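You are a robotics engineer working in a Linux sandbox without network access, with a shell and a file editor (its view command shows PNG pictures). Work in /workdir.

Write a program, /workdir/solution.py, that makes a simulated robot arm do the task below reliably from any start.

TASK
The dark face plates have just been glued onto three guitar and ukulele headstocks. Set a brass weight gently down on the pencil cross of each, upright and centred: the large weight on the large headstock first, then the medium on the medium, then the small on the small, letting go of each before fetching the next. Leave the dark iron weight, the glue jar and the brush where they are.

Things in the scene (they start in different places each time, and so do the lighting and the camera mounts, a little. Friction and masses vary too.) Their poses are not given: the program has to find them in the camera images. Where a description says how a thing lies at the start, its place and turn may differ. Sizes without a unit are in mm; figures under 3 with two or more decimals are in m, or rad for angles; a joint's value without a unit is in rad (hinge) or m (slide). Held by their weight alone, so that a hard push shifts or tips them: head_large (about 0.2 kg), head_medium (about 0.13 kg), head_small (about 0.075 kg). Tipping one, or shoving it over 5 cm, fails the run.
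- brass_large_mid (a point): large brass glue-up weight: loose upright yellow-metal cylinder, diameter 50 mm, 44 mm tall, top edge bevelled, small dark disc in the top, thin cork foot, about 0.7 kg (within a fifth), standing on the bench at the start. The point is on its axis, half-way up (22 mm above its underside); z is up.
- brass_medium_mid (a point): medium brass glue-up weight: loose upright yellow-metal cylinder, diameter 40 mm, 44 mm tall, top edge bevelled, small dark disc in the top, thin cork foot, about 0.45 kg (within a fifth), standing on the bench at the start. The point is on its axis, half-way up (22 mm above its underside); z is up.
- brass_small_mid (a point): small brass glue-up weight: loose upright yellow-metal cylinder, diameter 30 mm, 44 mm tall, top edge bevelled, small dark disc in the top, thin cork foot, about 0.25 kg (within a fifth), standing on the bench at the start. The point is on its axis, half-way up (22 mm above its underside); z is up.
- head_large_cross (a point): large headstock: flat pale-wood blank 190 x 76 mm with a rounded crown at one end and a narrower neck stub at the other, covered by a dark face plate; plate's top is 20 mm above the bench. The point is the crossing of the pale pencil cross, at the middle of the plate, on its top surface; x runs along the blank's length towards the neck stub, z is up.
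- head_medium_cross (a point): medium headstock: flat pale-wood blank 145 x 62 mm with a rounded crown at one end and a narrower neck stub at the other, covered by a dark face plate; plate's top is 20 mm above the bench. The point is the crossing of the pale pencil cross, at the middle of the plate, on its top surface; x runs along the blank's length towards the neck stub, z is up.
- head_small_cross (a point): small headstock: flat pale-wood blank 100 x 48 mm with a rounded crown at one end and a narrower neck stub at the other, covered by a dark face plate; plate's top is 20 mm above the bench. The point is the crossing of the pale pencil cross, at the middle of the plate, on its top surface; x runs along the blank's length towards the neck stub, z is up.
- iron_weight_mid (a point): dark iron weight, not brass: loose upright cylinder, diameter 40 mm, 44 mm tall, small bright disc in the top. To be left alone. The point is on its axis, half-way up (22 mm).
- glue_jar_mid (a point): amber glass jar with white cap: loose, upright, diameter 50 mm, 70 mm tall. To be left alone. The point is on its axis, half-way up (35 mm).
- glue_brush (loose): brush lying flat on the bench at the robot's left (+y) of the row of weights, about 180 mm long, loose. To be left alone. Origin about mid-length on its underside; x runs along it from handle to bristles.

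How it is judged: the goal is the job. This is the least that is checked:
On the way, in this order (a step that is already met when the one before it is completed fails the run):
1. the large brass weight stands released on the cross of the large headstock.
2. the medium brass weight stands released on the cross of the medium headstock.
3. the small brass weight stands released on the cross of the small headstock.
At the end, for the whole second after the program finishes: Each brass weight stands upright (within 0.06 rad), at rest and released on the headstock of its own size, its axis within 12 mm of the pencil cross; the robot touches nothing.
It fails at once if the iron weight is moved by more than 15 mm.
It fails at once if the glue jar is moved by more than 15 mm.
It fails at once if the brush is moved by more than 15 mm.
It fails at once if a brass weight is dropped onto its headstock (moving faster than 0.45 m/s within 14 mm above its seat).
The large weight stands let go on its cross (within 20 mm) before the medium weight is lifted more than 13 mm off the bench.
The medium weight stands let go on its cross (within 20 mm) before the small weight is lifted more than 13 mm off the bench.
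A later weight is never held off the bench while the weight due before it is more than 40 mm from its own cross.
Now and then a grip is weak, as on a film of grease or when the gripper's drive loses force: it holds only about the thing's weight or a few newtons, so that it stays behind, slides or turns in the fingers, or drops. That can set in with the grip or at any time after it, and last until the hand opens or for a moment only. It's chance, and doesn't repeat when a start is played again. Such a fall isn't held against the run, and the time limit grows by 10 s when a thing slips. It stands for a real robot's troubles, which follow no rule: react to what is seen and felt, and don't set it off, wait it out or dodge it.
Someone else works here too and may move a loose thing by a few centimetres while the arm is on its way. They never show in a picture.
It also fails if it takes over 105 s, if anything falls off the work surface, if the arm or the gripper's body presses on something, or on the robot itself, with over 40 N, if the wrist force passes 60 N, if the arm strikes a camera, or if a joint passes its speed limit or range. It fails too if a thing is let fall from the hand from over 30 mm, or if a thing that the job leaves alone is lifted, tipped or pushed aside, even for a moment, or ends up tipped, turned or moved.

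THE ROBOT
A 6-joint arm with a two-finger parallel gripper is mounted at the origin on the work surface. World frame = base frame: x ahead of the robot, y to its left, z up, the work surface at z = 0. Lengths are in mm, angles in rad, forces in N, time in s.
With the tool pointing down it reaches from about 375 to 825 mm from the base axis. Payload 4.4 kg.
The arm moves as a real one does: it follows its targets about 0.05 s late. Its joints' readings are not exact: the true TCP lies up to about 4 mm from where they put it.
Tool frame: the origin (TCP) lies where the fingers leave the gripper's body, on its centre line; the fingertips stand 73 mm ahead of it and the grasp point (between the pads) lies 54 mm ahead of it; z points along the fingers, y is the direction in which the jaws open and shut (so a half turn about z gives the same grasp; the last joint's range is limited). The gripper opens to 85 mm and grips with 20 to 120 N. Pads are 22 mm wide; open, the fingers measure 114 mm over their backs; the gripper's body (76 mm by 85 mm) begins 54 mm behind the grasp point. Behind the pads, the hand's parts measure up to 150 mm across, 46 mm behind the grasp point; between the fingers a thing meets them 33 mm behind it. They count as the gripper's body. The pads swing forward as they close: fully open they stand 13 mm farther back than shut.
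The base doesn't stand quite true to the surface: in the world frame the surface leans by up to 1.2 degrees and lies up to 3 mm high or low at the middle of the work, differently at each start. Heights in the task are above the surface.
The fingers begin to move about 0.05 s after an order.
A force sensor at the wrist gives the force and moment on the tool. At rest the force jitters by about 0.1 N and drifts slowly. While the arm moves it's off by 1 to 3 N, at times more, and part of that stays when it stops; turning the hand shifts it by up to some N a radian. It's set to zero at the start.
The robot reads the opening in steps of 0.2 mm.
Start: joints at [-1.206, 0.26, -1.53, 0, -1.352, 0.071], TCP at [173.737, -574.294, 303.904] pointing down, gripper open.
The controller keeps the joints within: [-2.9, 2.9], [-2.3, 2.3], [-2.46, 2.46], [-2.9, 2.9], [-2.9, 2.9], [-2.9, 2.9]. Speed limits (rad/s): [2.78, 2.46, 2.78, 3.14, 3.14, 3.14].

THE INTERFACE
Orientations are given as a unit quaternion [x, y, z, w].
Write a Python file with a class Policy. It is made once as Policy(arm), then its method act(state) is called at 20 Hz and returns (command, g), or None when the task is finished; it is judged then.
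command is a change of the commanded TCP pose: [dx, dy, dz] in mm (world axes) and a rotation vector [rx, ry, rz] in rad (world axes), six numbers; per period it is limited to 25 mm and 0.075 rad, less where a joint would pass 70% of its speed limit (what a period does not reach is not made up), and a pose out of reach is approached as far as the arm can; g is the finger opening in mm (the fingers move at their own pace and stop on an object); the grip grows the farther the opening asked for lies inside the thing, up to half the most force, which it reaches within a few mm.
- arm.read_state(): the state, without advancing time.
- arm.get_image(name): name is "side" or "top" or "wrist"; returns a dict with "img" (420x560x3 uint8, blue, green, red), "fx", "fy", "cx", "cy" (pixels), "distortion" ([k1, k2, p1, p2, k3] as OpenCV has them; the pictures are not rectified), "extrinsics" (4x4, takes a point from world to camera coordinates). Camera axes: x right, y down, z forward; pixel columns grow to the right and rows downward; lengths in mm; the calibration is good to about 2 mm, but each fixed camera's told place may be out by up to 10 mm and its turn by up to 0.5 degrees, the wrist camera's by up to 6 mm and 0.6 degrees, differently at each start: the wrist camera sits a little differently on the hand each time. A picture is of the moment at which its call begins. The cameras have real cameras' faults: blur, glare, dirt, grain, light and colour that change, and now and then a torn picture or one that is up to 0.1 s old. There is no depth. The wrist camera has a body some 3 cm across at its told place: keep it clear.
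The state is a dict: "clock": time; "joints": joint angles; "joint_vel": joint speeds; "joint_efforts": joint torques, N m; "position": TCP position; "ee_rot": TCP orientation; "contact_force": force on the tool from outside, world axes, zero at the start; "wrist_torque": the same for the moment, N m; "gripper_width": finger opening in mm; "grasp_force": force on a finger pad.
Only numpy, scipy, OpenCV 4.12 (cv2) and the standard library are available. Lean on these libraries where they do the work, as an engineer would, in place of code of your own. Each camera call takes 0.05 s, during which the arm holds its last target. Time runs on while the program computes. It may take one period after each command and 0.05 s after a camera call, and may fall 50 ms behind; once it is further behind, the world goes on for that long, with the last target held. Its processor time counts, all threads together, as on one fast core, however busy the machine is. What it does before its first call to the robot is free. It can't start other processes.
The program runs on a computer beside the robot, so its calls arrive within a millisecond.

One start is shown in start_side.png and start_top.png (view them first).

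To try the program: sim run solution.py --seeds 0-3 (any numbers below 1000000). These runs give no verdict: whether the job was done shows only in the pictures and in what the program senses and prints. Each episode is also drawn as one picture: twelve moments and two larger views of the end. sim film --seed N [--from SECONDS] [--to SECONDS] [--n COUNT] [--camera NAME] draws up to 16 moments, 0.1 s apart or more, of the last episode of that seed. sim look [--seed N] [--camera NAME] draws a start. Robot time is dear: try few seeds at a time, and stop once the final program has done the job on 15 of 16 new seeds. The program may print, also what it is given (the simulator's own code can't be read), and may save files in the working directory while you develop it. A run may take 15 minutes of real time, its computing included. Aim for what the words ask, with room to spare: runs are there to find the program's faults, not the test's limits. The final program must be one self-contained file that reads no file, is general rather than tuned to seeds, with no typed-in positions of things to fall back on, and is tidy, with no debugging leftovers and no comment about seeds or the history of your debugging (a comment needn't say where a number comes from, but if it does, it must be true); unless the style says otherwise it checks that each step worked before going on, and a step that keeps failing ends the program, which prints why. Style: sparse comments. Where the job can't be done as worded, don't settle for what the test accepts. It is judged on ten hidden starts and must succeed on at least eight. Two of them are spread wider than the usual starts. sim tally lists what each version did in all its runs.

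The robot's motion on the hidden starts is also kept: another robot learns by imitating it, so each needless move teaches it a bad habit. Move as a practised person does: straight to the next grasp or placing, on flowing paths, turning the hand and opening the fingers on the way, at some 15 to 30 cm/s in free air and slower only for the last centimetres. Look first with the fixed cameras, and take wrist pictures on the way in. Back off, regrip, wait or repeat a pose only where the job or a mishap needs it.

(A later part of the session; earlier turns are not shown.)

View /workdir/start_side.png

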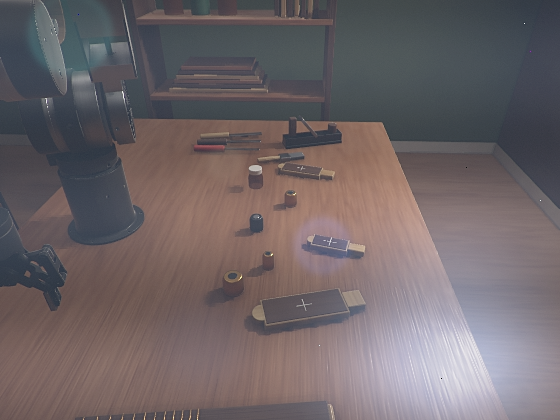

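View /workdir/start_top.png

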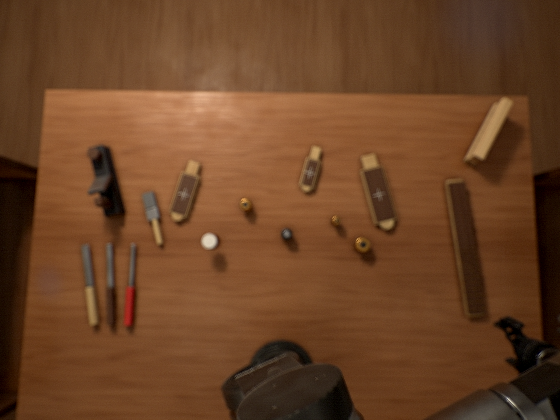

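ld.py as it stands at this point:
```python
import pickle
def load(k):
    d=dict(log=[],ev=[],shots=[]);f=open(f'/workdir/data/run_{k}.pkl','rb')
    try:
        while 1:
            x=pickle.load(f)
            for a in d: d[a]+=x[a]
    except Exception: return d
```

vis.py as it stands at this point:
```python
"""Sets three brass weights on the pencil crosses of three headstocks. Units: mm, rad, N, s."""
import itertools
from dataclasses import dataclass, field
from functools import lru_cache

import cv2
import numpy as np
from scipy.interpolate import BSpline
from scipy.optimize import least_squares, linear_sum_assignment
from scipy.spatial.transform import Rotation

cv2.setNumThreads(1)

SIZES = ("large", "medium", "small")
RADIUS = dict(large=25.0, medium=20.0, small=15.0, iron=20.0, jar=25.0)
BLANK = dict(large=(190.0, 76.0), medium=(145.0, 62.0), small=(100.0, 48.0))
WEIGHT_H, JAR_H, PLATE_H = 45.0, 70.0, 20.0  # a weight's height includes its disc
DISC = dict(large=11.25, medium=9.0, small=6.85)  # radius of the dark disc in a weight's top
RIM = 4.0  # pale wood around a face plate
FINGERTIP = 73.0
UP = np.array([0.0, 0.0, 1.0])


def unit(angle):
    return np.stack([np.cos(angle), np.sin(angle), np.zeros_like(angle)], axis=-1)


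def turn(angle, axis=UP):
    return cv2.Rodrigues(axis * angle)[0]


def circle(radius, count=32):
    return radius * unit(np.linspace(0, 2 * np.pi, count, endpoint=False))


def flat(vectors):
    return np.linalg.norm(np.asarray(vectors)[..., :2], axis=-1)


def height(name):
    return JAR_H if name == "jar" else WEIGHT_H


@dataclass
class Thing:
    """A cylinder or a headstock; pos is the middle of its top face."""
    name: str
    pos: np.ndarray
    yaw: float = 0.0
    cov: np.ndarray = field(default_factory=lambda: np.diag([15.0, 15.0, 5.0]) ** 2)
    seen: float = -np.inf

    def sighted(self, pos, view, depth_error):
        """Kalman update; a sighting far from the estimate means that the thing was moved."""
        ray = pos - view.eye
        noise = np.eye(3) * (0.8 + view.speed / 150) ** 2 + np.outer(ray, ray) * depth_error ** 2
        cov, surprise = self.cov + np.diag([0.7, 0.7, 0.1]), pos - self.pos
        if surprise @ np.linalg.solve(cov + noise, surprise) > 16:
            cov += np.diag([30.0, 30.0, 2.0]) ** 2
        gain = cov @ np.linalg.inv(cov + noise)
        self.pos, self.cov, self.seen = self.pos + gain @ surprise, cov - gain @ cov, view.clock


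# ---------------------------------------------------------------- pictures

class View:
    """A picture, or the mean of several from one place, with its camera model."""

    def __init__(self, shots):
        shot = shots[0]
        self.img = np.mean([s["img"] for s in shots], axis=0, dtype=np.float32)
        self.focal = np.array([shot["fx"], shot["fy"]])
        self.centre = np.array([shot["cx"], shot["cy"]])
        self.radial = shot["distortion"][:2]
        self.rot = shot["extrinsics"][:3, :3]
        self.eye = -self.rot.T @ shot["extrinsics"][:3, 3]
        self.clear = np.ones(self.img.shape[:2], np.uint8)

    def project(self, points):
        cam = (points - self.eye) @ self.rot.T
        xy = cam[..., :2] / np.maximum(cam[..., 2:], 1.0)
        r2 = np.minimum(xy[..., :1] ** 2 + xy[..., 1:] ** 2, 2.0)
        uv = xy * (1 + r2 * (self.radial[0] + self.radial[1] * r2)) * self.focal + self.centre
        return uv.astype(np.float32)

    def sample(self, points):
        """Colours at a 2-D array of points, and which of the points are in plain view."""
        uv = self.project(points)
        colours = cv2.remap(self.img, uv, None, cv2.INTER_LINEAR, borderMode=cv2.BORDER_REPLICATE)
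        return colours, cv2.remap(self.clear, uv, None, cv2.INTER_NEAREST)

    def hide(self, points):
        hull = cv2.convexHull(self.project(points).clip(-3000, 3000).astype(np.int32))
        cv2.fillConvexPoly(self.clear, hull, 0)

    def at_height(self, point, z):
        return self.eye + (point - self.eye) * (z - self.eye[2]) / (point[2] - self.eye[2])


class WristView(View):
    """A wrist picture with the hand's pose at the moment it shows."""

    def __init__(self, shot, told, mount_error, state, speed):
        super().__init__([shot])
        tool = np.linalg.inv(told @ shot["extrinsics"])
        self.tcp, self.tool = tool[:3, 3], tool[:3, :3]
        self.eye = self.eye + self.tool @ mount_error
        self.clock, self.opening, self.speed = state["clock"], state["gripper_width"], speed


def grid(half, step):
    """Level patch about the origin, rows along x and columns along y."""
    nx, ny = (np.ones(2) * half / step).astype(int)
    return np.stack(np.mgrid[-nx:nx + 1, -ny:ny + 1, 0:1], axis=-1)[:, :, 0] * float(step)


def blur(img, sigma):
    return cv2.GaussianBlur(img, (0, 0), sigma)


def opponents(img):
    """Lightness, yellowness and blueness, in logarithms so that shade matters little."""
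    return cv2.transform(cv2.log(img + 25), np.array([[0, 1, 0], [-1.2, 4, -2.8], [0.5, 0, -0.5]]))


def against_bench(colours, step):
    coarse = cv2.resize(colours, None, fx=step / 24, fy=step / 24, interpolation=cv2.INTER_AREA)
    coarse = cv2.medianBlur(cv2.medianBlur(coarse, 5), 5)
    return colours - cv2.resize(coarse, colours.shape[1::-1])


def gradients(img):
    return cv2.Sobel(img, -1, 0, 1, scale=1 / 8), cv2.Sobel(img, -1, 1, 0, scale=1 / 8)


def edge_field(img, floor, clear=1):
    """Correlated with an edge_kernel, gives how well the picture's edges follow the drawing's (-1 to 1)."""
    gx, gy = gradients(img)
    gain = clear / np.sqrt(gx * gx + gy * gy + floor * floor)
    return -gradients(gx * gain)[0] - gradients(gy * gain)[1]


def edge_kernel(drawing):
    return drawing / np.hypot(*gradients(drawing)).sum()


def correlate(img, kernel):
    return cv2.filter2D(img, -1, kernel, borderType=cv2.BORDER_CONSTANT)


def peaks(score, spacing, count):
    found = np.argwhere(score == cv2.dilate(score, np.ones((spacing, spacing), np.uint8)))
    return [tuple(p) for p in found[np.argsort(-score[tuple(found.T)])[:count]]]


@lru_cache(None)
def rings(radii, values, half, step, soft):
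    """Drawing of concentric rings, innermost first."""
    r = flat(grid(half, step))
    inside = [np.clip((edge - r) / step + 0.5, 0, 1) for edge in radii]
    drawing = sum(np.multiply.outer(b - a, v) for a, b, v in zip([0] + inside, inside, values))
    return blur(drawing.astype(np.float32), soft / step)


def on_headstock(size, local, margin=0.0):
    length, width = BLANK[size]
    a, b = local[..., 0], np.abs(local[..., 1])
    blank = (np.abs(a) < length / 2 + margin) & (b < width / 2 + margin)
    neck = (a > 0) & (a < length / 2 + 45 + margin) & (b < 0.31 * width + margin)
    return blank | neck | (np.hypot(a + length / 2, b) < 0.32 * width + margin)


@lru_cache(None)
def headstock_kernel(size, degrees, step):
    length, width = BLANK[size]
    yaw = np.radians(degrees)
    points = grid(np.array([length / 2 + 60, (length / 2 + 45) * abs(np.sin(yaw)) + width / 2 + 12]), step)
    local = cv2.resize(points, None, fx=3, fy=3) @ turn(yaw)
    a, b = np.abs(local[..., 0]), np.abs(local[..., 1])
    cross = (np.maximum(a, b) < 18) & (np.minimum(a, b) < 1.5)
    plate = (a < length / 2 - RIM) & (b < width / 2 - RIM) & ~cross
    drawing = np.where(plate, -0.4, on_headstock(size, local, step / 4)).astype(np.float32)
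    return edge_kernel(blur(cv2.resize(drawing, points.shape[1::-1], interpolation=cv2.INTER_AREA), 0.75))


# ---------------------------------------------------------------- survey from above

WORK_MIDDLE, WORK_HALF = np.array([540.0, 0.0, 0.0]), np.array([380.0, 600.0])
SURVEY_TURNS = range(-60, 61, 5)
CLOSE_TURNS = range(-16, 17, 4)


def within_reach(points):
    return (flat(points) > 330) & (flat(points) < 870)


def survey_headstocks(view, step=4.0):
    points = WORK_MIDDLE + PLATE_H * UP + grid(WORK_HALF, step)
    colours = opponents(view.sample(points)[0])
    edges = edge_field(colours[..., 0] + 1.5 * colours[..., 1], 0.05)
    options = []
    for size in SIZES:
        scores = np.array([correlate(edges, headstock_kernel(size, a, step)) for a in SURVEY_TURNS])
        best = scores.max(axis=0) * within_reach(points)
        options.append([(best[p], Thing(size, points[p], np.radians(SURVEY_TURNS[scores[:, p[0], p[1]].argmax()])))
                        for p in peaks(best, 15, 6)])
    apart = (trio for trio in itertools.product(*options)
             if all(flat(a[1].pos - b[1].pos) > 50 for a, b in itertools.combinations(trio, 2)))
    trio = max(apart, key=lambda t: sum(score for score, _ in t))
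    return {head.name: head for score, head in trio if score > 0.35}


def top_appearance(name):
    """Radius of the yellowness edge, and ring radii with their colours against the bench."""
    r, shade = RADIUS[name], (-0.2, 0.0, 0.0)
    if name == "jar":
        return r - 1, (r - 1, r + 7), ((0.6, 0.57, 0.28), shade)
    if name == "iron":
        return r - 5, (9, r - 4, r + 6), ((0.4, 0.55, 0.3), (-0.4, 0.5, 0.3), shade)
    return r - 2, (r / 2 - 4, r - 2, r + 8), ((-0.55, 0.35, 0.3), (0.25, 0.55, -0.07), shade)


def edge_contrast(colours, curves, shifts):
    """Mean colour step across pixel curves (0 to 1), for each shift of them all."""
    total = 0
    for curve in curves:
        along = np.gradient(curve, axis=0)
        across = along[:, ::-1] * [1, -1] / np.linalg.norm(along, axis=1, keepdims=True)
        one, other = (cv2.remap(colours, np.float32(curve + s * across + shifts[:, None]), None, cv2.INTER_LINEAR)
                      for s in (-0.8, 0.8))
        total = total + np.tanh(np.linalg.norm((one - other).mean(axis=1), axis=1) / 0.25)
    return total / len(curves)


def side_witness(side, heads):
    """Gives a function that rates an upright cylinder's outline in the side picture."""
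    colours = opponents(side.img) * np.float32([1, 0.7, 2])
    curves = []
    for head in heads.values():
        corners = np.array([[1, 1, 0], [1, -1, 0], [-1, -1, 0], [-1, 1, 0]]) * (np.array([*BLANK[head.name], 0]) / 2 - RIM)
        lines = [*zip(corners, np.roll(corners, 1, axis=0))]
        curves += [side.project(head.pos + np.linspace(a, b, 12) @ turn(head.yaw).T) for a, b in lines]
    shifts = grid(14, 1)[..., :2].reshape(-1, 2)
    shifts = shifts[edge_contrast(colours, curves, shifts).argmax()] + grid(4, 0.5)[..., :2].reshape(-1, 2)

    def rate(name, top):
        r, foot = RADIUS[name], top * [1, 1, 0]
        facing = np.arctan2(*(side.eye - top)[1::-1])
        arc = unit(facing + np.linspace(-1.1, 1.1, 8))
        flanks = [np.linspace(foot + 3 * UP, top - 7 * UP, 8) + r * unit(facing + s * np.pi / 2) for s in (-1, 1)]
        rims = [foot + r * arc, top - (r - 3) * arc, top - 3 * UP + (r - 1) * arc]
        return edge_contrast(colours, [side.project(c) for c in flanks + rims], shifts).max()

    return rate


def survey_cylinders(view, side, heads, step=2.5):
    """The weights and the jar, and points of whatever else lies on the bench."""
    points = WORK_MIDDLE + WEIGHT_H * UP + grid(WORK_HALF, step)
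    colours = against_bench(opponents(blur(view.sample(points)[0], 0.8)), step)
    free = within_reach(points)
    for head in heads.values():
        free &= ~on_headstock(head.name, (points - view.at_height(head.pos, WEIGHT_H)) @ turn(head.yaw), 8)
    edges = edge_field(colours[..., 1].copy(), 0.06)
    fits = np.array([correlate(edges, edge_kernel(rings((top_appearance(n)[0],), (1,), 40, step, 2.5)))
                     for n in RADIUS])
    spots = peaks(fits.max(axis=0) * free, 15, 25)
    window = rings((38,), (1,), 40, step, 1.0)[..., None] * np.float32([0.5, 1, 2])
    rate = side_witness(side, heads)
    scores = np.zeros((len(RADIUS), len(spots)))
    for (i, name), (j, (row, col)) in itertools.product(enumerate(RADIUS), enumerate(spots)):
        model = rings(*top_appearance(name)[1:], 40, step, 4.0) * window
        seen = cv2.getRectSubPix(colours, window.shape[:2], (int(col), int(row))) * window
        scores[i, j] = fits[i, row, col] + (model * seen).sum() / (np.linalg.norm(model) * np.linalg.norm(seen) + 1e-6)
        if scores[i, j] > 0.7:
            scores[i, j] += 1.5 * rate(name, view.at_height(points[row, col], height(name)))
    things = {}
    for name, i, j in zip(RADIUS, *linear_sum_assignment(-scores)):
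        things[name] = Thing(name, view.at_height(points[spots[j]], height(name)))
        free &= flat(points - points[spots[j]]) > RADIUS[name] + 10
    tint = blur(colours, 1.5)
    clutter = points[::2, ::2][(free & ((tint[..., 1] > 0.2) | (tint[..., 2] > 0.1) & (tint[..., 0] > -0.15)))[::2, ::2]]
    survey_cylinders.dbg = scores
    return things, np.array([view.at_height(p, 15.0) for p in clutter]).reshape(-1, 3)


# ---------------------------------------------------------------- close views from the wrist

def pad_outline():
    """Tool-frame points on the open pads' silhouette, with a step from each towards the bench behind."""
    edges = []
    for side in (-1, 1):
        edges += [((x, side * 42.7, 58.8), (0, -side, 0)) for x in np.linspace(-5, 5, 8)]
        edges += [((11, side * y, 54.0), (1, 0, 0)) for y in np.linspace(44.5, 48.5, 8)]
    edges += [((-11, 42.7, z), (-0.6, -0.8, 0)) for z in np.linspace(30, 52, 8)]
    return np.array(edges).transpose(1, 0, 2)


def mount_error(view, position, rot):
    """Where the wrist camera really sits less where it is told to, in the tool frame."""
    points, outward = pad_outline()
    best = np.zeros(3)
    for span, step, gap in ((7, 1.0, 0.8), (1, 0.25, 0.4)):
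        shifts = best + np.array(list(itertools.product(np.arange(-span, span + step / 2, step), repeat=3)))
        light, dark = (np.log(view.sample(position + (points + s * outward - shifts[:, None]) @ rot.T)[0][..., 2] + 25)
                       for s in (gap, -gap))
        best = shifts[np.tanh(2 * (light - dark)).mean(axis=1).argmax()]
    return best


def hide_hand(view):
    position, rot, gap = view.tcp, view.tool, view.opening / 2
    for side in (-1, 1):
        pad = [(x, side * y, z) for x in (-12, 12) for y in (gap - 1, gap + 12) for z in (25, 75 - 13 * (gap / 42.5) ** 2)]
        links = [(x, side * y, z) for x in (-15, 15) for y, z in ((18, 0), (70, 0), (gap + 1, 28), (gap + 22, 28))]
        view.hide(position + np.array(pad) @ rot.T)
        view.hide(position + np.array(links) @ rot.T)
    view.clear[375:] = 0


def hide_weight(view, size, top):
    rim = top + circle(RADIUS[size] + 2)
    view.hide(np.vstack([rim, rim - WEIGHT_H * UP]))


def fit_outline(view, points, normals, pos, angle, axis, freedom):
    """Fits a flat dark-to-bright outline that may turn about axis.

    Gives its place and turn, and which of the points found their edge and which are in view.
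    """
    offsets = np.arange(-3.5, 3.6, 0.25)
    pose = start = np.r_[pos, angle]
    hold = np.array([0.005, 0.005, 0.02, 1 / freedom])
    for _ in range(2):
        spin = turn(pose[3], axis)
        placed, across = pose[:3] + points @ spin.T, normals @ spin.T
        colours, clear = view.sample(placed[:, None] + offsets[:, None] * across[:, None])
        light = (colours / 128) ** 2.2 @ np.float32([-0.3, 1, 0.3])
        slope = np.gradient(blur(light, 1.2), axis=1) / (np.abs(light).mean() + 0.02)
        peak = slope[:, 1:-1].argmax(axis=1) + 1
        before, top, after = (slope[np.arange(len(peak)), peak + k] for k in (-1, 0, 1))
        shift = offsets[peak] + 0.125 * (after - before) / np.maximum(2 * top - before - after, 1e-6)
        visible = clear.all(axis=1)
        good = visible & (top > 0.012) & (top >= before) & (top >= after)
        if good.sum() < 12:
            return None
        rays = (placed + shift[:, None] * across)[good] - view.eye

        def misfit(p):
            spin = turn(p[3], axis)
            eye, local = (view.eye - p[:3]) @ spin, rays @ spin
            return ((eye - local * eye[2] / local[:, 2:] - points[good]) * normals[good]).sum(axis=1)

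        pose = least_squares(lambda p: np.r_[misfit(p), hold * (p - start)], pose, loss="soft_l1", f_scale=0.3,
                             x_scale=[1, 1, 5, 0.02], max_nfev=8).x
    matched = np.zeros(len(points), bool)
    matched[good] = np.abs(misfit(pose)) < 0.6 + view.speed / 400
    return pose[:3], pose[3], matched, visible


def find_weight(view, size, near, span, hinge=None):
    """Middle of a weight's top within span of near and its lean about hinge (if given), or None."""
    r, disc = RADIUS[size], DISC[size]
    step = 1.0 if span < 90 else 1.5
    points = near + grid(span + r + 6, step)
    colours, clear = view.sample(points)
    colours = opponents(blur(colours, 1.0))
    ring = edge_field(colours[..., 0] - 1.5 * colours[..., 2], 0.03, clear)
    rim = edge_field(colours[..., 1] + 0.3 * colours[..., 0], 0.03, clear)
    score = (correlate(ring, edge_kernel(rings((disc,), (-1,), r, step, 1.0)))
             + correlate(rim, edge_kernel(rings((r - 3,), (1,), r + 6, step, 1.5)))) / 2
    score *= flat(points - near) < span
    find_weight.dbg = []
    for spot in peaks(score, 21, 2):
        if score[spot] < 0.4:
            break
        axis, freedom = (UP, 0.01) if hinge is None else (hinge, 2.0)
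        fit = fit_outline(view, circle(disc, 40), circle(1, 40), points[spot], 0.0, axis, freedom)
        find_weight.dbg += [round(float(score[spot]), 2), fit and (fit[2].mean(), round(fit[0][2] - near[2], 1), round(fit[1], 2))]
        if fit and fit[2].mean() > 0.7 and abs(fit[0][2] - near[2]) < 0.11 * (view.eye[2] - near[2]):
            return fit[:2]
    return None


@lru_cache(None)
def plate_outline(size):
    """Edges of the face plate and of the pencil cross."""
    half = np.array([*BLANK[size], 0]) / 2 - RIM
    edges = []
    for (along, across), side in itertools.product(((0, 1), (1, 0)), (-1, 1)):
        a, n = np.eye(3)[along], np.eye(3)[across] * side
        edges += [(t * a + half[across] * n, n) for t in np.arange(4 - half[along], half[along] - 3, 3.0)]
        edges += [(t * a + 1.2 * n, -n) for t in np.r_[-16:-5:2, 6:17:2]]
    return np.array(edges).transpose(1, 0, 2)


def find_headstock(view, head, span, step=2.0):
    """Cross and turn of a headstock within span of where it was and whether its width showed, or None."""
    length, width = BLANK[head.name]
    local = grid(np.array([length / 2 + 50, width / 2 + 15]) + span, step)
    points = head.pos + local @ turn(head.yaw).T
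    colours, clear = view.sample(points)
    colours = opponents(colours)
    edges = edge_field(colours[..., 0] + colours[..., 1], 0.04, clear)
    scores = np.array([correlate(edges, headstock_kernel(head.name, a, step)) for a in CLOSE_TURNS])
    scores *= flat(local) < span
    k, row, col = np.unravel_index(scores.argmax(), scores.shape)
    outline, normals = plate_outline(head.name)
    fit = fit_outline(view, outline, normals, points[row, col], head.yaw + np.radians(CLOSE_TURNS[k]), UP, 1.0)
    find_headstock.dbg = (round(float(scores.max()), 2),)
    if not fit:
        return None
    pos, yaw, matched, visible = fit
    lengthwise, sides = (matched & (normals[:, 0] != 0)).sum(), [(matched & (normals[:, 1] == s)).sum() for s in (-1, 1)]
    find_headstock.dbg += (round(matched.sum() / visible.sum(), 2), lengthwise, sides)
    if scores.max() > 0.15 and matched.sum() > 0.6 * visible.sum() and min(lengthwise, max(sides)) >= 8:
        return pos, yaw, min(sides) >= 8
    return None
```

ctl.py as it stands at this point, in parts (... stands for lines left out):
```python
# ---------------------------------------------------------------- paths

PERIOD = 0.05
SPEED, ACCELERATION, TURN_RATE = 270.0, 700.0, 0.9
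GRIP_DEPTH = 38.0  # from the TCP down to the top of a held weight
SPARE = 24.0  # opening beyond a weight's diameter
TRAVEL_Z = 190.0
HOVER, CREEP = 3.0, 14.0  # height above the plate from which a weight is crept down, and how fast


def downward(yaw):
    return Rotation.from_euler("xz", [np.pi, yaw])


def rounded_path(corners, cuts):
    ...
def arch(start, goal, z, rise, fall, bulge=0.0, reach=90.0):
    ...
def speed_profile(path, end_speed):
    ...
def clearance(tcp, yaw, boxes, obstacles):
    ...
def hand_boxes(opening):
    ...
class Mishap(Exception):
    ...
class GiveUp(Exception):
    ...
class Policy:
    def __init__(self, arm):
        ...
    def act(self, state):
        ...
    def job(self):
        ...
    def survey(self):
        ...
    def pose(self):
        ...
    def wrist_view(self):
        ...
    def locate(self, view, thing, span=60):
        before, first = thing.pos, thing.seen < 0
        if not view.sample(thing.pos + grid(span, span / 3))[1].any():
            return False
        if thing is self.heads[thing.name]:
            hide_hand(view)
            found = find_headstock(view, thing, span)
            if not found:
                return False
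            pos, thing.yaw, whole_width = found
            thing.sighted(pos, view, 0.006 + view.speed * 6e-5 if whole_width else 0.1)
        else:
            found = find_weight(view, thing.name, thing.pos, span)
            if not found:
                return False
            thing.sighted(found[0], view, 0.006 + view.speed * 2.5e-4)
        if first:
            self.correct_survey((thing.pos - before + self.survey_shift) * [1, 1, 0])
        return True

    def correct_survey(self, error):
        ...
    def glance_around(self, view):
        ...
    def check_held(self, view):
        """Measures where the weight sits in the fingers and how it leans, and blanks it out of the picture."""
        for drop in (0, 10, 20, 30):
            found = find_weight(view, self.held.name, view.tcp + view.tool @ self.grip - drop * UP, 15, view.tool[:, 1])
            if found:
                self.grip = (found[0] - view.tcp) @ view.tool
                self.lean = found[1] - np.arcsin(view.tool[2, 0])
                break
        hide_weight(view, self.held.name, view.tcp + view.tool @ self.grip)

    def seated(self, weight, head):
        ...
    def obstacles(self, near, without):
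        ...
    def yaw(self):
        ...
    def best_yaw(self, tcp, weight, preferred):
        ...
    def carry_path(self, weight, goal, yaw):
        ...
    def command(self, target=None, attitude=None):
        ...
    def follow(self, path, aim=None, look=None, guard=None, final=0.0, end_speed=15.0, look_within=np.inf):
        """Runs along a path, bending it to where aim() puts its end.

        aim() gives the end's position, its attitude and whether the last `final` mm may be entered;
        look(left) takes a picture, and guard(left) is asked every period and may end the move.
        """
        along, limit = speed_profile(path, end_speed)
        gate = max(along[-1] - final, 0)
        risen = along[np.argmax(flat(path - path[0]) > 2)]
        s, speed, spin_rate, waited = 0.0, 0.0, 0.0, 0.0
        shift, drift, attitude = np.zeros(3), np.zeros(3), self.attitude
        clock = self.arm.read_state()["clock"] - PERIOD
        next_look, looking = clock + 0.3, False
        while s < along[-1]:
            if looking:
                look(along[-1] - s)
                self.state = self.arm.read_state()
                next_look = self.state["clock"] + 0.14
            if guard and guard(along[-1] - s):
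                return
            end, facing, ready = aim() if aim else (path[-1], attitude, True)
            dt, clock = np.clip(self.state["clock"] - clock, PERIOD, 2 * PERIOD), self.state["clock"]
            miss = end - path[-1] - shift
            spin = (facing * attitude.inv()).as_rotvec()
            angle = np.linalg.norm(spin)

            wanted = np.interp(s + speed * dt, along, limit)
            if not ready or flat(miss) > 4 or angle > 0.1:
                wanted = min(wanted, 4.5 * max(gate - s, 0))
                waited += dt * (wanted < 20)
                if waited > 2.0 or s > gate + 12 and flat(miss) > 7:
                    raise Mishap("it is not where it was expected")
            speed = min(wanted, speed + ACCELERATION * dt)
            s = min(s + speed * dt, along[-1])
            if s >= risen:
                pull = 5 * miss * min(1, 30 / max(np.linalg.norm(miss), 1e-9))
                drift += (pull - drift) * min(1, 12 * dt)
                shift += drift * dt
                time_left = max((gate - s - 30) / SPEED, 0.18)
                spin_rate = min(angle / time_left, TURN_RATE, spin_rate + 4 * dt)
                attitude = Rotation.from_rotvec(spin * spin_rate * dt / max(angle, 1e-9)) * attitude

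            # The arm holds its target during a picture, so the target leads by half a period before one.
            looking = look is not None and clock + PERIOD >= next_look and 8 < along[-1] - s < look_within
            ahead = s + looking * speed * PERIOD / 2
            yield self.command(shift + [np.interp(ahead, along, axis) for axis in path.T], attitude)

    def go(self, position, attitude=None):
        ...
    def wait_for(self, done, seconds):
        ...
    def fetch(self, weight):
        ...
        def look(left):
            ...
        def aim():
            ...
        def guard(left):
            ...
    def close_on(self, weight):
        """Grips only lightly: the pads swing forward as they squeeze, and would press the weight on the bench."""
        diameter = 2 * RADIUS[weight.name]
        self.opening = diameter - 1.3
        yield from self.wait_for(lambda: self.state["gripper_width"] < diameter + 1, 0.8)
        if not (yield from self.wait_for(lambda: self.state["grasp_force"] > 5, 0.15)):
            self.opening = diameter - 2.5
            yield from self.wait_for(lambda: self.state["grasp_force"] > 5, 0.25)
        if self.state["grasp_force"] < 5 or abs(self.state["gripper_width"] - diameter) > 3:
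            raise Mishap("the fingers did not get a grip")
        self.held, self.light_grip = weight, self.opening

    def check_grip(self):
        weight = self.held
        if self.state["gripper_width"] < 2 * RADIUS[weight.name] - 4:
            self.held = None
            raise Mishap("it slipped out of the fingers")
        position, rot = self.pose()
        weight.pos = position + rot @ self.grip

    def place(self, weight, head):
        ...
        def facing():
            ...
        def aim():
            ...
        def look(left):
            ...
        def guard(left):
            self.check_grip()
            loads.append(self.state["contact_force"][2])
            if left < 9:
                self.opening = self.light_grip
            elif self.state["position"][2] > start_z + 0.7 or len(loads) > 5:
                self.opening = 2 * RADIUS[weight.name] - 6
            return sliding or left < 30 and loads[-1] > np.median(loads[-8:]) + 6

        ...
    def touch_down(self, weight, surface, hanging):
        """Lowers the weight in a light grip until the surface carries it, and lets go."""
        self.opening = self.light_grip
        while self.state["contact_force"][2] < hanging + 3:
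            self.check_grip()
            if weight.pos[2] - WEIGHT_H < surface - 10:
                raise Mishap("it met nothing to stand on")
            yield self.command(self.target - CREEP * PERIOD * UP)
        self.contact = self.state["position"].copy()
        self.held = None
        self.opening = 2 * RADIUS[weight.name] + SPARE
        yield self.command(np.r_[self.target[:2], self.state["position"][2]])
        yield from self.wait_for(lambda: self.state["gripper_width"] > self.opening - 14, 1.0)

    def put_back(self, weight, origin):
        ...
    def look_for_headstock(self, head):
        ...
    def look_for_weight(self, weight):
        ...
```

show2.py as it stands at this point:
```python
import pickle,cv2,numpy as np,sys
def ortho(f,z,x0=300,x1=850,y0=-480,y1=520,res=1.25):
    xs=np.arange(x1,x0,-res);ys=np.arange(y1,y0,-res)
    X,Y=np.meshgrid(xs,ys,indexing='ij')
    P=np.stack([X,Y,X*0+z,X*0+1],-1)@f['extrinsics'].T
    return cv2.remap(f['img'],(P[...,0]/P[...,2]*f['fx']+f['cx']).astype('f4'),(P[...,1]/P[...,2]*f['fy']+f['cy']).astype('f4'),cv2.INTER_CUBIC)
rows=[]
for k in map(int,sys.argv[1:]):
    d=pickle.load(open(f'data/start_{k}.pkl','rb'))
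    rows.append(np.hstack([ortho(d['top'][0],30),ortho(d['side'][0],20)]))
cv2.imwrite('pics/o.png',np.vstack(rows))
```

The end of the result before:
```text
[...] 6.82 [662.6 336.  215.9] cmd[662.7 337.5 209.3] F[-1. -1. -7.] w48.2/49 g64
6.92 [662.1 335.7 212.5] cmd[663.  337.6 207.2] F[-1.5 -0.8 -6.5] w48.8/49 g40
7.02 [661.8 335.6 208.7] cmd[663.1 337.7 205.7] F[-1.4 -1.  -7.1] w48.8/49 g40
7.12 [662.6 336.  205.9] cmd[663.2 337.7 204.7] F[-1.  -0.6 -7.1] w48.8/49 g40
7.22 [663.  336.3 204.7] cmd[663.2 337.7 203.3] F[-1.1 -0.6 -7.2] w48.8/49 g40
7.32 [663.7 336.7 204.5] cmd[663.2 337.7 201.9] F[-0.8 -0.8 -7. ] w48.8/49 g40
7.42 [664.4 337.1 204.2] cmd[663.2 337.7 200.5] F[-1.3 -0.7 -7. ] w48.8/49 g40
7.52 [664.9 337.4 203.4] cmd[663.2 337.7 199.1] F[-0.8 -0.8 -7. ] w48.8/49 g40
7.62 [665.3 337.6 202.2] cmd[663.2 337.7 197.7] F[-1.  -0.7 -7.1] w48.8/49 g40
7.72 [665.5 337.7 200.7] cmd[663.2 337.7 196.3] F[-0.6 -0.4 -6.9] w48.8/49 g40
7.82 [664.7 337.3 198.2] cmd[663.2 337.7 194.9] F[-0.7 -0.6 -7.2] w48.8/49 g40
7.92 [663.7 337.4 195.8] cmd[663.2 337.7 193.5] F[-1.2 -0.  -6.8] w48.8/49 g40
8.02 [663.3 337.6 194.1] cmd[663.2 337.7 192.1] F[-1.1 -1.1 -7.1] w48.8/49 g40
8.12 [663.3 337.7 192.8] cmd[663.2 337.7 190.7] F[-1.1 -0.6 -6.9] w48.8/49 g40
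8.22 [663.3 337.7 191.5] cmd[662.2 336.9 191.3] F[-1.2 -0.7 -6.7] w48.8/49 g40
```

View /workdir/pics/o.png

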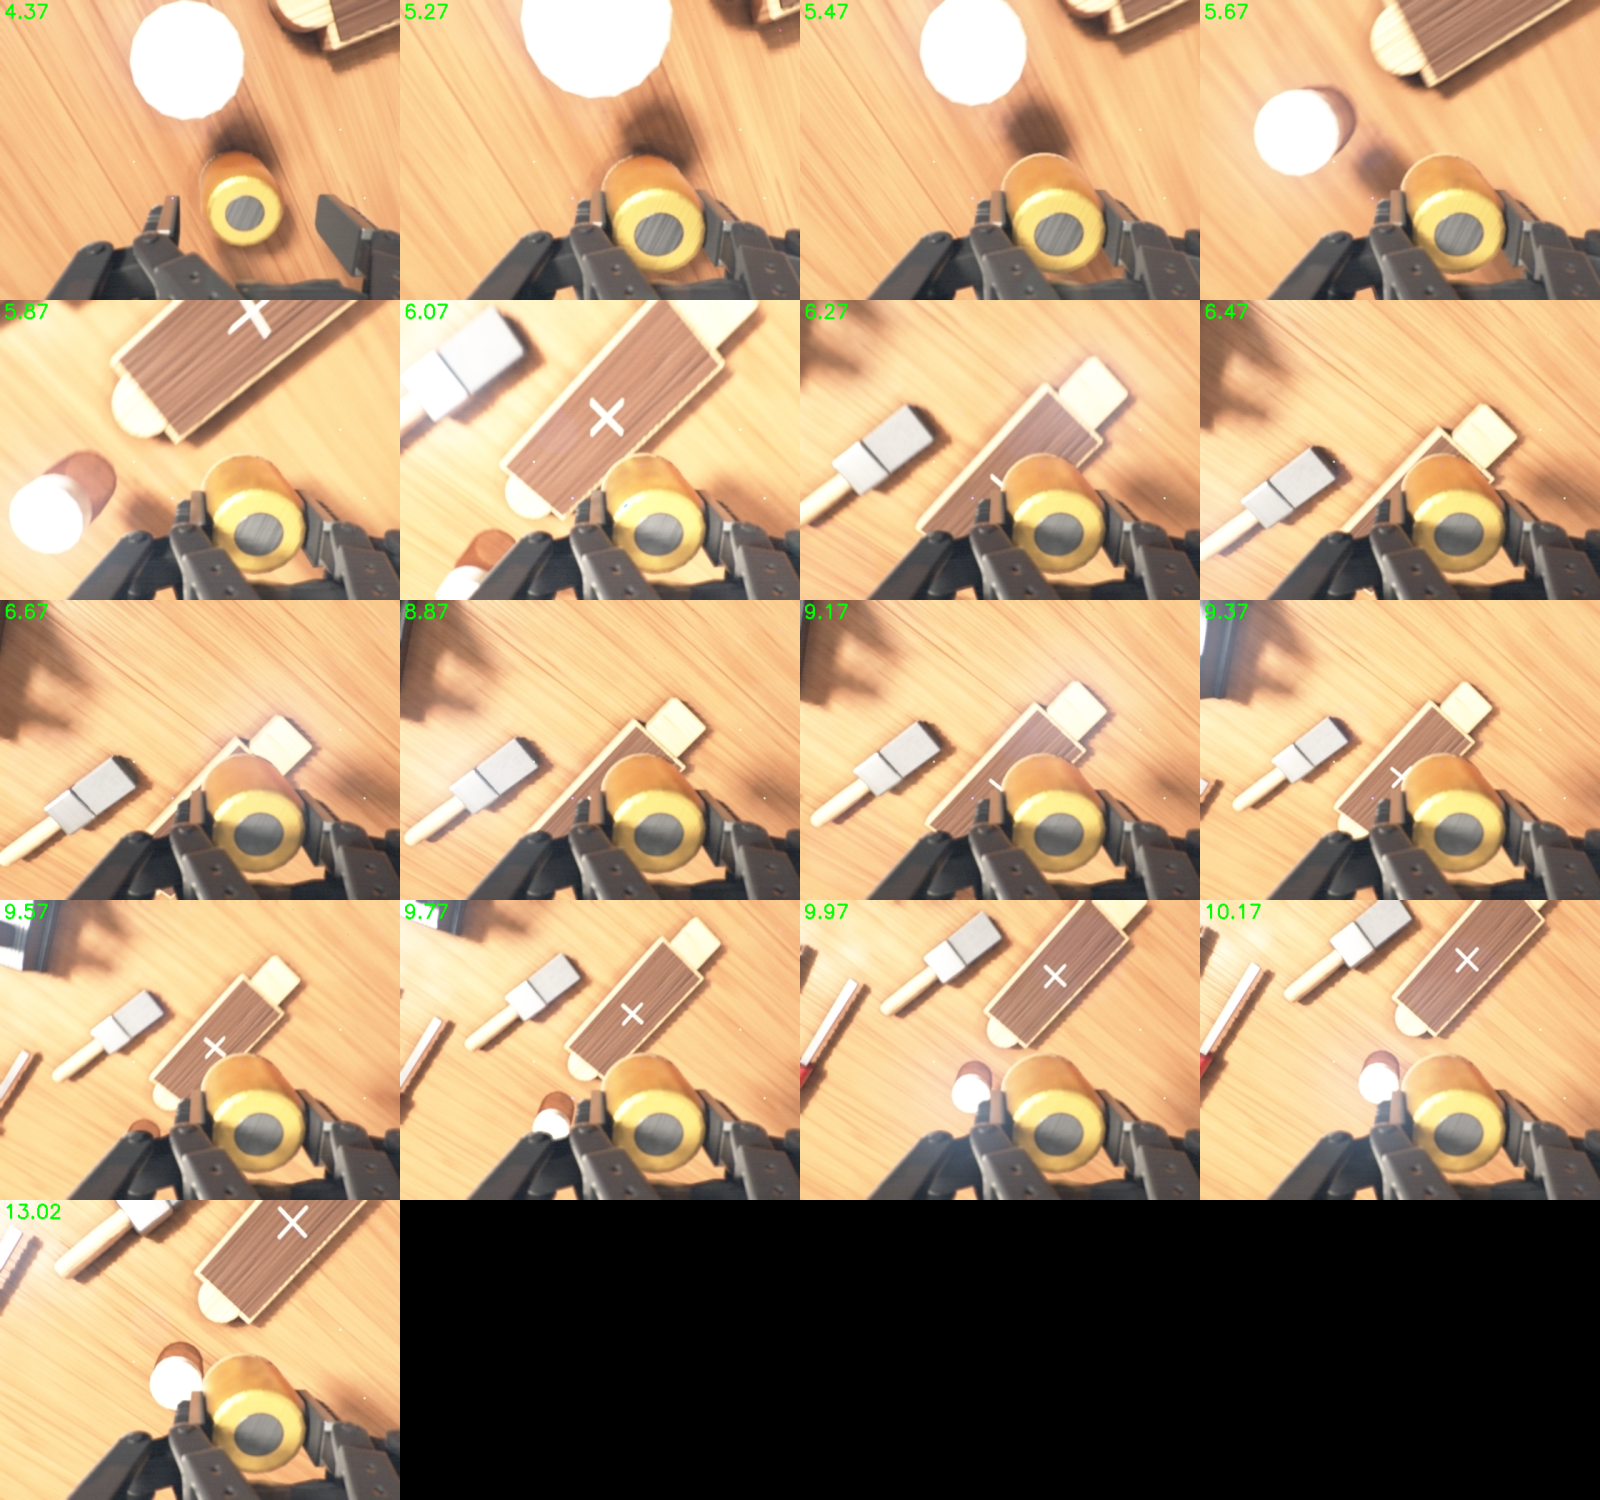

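```bash
cd /workdir; python3 - <<'E'
s=open('vis.py').read()
s=s.replace('''min(lengthwise, max(sides)) >= 8:
        return pos, yaw, min(sides) >= 8''','''min(lengthwise, *sides) >= 8 and abs(pos[2] - head.pos[2]) < 20:
        return pos, yaw''').replace('''"""Cross and turn of a headstock within span of where it was and whether its width showed, or None."""''','''"""Cross and turn of a headstock within span of where it was, or None."""''')
s=s.replace("** 2.2 @ np.float32([-0.3, 1, 0.3])","** GAMMA @ np.float32(MIX)").replace("RIM = 4.0","GAMMA,MIX=2.2,[-.3,1,.3]\nRIM = 4.0")
open('vis.py','w').write(s)
s=open('ctl.py').read()
s=s.replace("pos, thing.yaw, whole_width = found","pos, thing.yaw = found").replace(" if whole_width else 0.1","")
open('ctl.py','w').write(s)
E
cat > t6.py <<'E'
import vis
from vis import *
from ld import load
import sys
np.set_printoptions(precision=1,suppress=True,linewidth=200)
def P(st): return st['position'],Rotation.from_quat(st['ee_rot']).as_matrix()
ims=[]
for k in sys.argv[1:]:
  d=load(k);W=[x for x in d['shots'] if x[0]=='wrist']
  m=mount_error(View([W[0][2]]),*P(W[0][1]));T=np.eye(4);T[:3,3],T[:3,:3]=P(W[0][1]);told=np.linalg.inv(W[0][2]['extrinsics']@T)
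  for size in SIZES:
   for kind in ('grip','head'):
    E=[e for e in d['ev'] if e[1]==kind and e[2]==size and e[3] and e[4][2]<60][-4:]
    out=[]
    for e in E:
      n,st,f=min(W,key=lambda w:abs(w[1]['clock']-e[0]))
      v=WristView(f,told,m,st,50);o=[]
      if kind=='head': hide_hand(v);hide_weight(v,size,v.tcp-40*UP)
      for vis.GAMMA,vis.MIX in ((1,[-.3,1,.3]),(2.2,[-.3,1,.3]),(2.2,[0,1,0]),(1,[-1,.5,.5])):
        if kind=='grip':
            r=find_weight(v,size,v.tcp+v.tool@e[4][:3],14); r=np.full(3,np.nan) if r is None else (r[0]-v.tcp)@v.tool
        else: r=([x[0] for x in [find_headstock(v,Thing(size,e[4],y),30) for y in (0,-.2,.2)] if x]+[np.full(3,np.nan)])[0]
        o.append(r[2])
      if kind=='grip':
        eye=(v.eye-v.tcp)@v.tool; o.append((eye+(r-eye)*eye[1]/(eye[1]-r[1]))[2])
      out.append(o)
    if E and kind=='grip': ims.append(cv2.resize(v.img[200:400,260:460],(400,400)))
    if out: print(k,size,kind,np.nanmedian(out,0),np.nanstd(out,0), np.array(out)[:,1])
cv2.imwrite('pics/o.png',np.vstack([np.hstack(ims[:4]),np.hstack(ims[4:8])]).astype('u1'))
E
python3 t6.py 61847 42951 62858 1261 2>/dev/null
```

View /workdir/pics/o.png

```text
61847 large grip [39.4 38.3 38.3 40.  35.6] [0.1 0.1 0.1 0.1 0. ] [38.4 38.2 38.3 38.2]
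42951 large grip [39.3 38.2 38.4 39.7 40. ] [0.1 0.2 0.2 0.2 0. ] [38.1 38.1 38.3 38.5]
42951 large head [13.  14.5 14.9 13.1] [3.7 2.9 3.4 3. ] [10.7 14.1 15.  18.9]
42951 medium head [24.7 27.6 27.5  nan] [ 0.  0.  0. nan] [27.6]
62858 large grip [40.9 39.4 39.7 41.  40.2] [0.1 0.2 0.1 0.2 0. ] [39.4 39.4 39.7 39.3]
62858 large head [26.  26.6 26.7 25.1] [1.2 1.  1.  2. ] [24.6 26.3 27.  27.3]
62858 medium grip [41.2 39.5 39.8 41.6 39.2] [0.2 0.2 0.2 0.1 0. ] [39.7 39.6 39.4 39.2]
62858 medium head [15.4 16.4 16.6 14.7] [2.  0.5 0.4 1.5] [15.8 15.9 16.9 17. ]
62858 small grip [40.6 38.  38.  41.6 37.4] [0.1 0.3 0.2 0.1 0. ] [38.  38.5 37.9  nan]
62858 small head [19.8 20.6 20.6 19.8] [0.3 0.3 0.3 0.5] [20.6 21.2 20.6 20.3]
1261 large grip [41.5 40.  40.2 41.9 37.7] [0.2 0.1 0.1 0.1 0. ] [40.  40.  40.2 39.9]
1261 large head [22.9 23.6 23.8 21.4] [0.4 0.6 0.7 0.6] [22.5 23.5 23.8 24.2]
1261 medium grip [44.9 43.  43.3 45.4 39.1] [0.3 0.1 0.3 0.2 0. ] [43.1 43.  43.1 42.8]
1261 medium head [19.5 20.6 20.7 17.1] [0.1 0.3 0.3 1. ] [21.1 20.6 20.4 20.5]
1261 small grip [46.4 43.4 43.8 46.1 38.5] [0.5 0.4 0.4 0.3 0. ] [43.5 43.9 43.4 42.9]
1261 small head [23.5 24.2 24.4 22.5] [0.8 0.6 0.6 0.1] [24.  24.4 25.4 24.1]
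```

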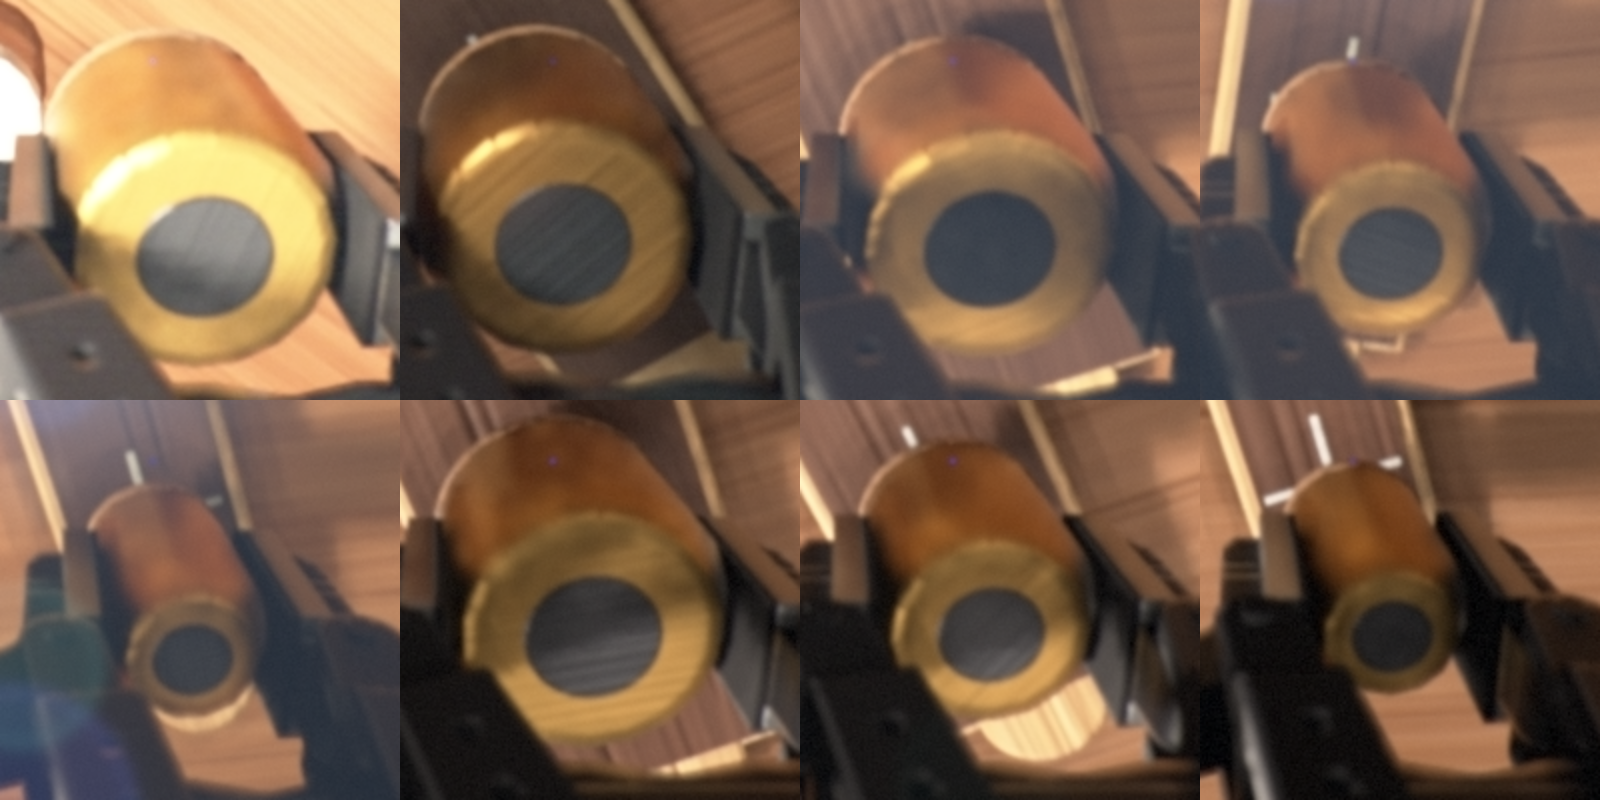

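```bash
cd /workdir; python3 - <<'E'
s=open('vis.py').read()
s=s.replace("** GAMMA @ np.float32(MIX)","** 2.2 @ np.float32([-0.3, 1, 0.3])").replace("GAMMA,MIX=2.2,[-.3,1,.3]\n","")
s=s.replace("large=11.25, medium=9.0, small=6.85","large=11.15, medium=8.85, small=6.65").replace("45.0, 70.0, 20.0  # a weight's height includes its disc","44.0, 70.0, 20.0")
s=s.replace("np.diag([0.7, 0.7, 0.1])","np.eye(3) * 0.7")
open('vis.py','w').write(s)
s=open('ctl.py').read()
s=s.replace("0.006 + view.speed * 6e-5","0.004 + view.speed * 1.3e-4")
s=s.replace('''                self.grip = (found[0] - view.tcp) @ view.tool
''','''                # The weight lies midway between the jaws, which tells its distance better than its size does.
                eye, top = (np.array([view.eye, found[0]]) - view.tcp) @ view.tool
                self.grip = top + 0.7 * (top - eye) * np.clip(top[1] / (eye[1] - top[1]), -0.1, 0.1)
''')
s=s.replace("self.held, self.light_grip = weight, self.opening","self.held = weight")
s=s.replace('''            if left < 9:
                self.opening = self.light_grip
''','''            if left < 14:
                self.ease_grip()
''').replace('''        self.opening = self.light_grip
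        while self.state["contact_force"][2] < hanging + 3:
''','''        while self.state["contact_force"][2] < hanging + 3:
            self.ease_grip()
''')
s=s.replace('''    def check_grip(self):''','''    def ease_grip(self):
        """The arm is stiff, so the weight lands in a grip light enough to let it slide."""
        diameter = 2 * RADIUS[self.held.name]
        if self.opening < diameter - 4:
            self.opening = min(self.state["gripper_width"] + 1.4, diameter - 0.3)
        elif self.state["grasp_force"] < 45:
            self.opening = np.clip(self.opening + 0.012 * (self.state["grasp_force"] - 14), diameter - 2, diameter + 0.3)

    def check_grip(self):''')
s=s.replace("8 < along[-1] - s < look_within","6 < along[-1] - s < look_within").replace("HOVER, CREEP = 3.0, 14.0","HOVER, CREEP = 2.0, 16.0")
open('ctl.py','w').write(s)
E
cat vis.py ctl.py dev.py > try.py; sim run try.py --seeds 0-1;  sim run try.py --seeds 4-7
```

```text
seed 0: ran (19.77 s, 0.42 s of it while the program computed)
  peaks (forces smoothed over 0.04 s; joint_speed as a share of its limit): {'wrist_N': 32.59, 'joint_speed': 0.46}
  printed:
    log 61847 mount [ 3.  -1.5  1. ]
    7.1 large off [ 0.4 -0.7 47.6] grip [ 1.2  0.1 37.5] contact-expected 4.0 head z 24.0 yaw 0.66 lean 0.02
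    12.5 medium off [ 0.4 -0.7 47. ] grip [ 1.   0.2 37.3] contact-expected 4.1 head z 18.2 yaw 0.03 lean 0.00
    17.8 small off [ 0.1  0.3 46.4] grip [ 1.4 -0.  38.4] contact-expected 2.2 head z 22.1 yaw 0.03 lean -0.01
    All three weights stand on their crosses.
seed 1: ran (28.07 s, 0.42 s of it while the program computed)
  peaks (forces smoothed over 0.04 s; joint_speed as a share of its limit): {'wrist_N': 30.07, 'joint_speed': 0.64}
  printed:
    log 42951 mount [1.8 4.2 0.8]
    5.8 large off [ 1.8 -0.9 47. ] grip [ 0.4 -0.1 39.5] contact-expected 1.0 head z 18.7 yaw -0.46 lean -0.01
    10.7 medium off [ 2.3 -1.8 45.8] grip [-0.9 -0.  41.2] contact-expected -0.2 head z 20.7 yaw -0.61 lean -0.03
    16.2 s, small weight: it is not seen standing on its cross
    19.5 s, small weight: it met nothing to stand on
    23.2 s, small weight: it is not seen standing on its cross
    25.8 s, small weight: it slipped out of the fingers
    Stopped: lost
seed 0 drawn, picture: /workdir/pics/film_47_0.png
seed 1 drawn, picture: /workdir/pics/film_47_1.png
2 run
seed 4: ran (17.7 s, 0.45 s of it while the program computed)
  peaks (forces smoothed over 0.04 s; joint_speed as a share of its limit): {'wrist_N': 31.09, 'joint_speed': 0.38}
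  printed:
    log 75618 mount [-1.8  0.2 -5. ]
    6.4 large off [ 1.4 -0.8 45.4] grip [ 1.4 -0.  37.1] contact-expected -0.8 head z 23.0 yaw -0.33 lean -0.03
    11.4 medium off [ 1.7  0.2 46.8] grip [ 0.6  0.  39.2] contact-expected 2.8 head z 22.0 yaw 0.31 lean -0.03
    15.7 small off [ 1.5 -0.9 46.3] grip [ 0.7 -0.  39.2] contact-expected 1.0 head z 23.0 yaw 0.31 lean -0.07
    All three weights stand on their crosses.
seed 5: ran (21.03 s, 0.43 s of it while the program computed)
  peaks (forces smoothed over 0.04 s; joint_speed as a share of its limit): {'wrist_N': 31.0, 'joint_speed': 0.3}
  printed:
    log 29930 mount [-4.  -1.2 -3. ]
    8.1 large off [ 0.8 -1.7 45.3] grip [ 1.  0. 38.] contact-expected 0.9 head z 24.8 yaw 0.07 lean 0.00
    13.6 medium off [ 0.7 -0.9 45.3] grip [-0.2  0.  39.9] contact-expected 1.2 head z 20.5 yaw 0.07 lean 0.00
    19.0 small off [ 5.9 -0.3 46.5] grip [-2.5  0.2 43.7] contact-expected -0.6 head z 17.5 yaw 0.07 lean -0.14
    All three weights stand on their crosses.
seed 6: ran (17.86 s, 0.46 s of it while the program computed)
  peaks (forces smoothed over 0.04 s; joint_speed as a share of its limit): {'wrist_N': 25.76, 'joint_speed': 0.5}
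  printed:
    log 18440 mount [ 0.  -1.8  3.5]
    6.5 large off [ 3.7  0.8 48.8] grip [-0.3 -0.  40.3] contact-expected 11.7 head z 21.5 yaw 0.43 lean -0.03
    10.4 medium off [-0.2  0.2 47.2] grip [ 0.2 -0.1 40. ] contact-expected 1.3 head z 19.4 yaw 0.25 lean -0.03
    15.9 small off [ 2.8  1.8 47.8] grip [-0.2  0.2 42.9] contact-expected -2.5 head z 24.6 yaw 0.25 lean 0.06
    All three weights stand on their crosses.
seed 7: ran (18.22 s, 0.47 s of it while the program computed)
  peaks (forces smoothed over 0.04 s; joint_speed as a share of its limit): {'wrist_N': 30.47, 'joint_speed': 0.37}
  printed:
    log 62558 mount [-0.5  2.2  1.5]
    5.9 large off [ 1.2 -0.7 45.5] grip [ 2.6  0.2 37.1] contact-expected 1.7 head z 21.0 yaw -0.48 lean -0.04
    10.6 medium off [ 0.2 -0.9 45.3] grip [ 1.6  0.1 37.3] contact-expected 2.2 head z 23.9 yaw 0.48 lean 0.01
    16.2 small off [ 0.  -0.2 44.6] grip [ 1.1  0.1 38.7] contact-expected 0.2 head z 18.7 yaw 0.14 lean -0.02
    All three weights stand on their crosses.
seed 4 drawn, picture: /workdir/pics/film_51_4.png
seed 5 drawn, picture: /workdir/pics/film_51_5.png
seed 6 drawn, picture: /workdir/pics/film_51_6.png
seed 7 drawn, picture: /workdir/pics/film_51_7.png
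4 run
```

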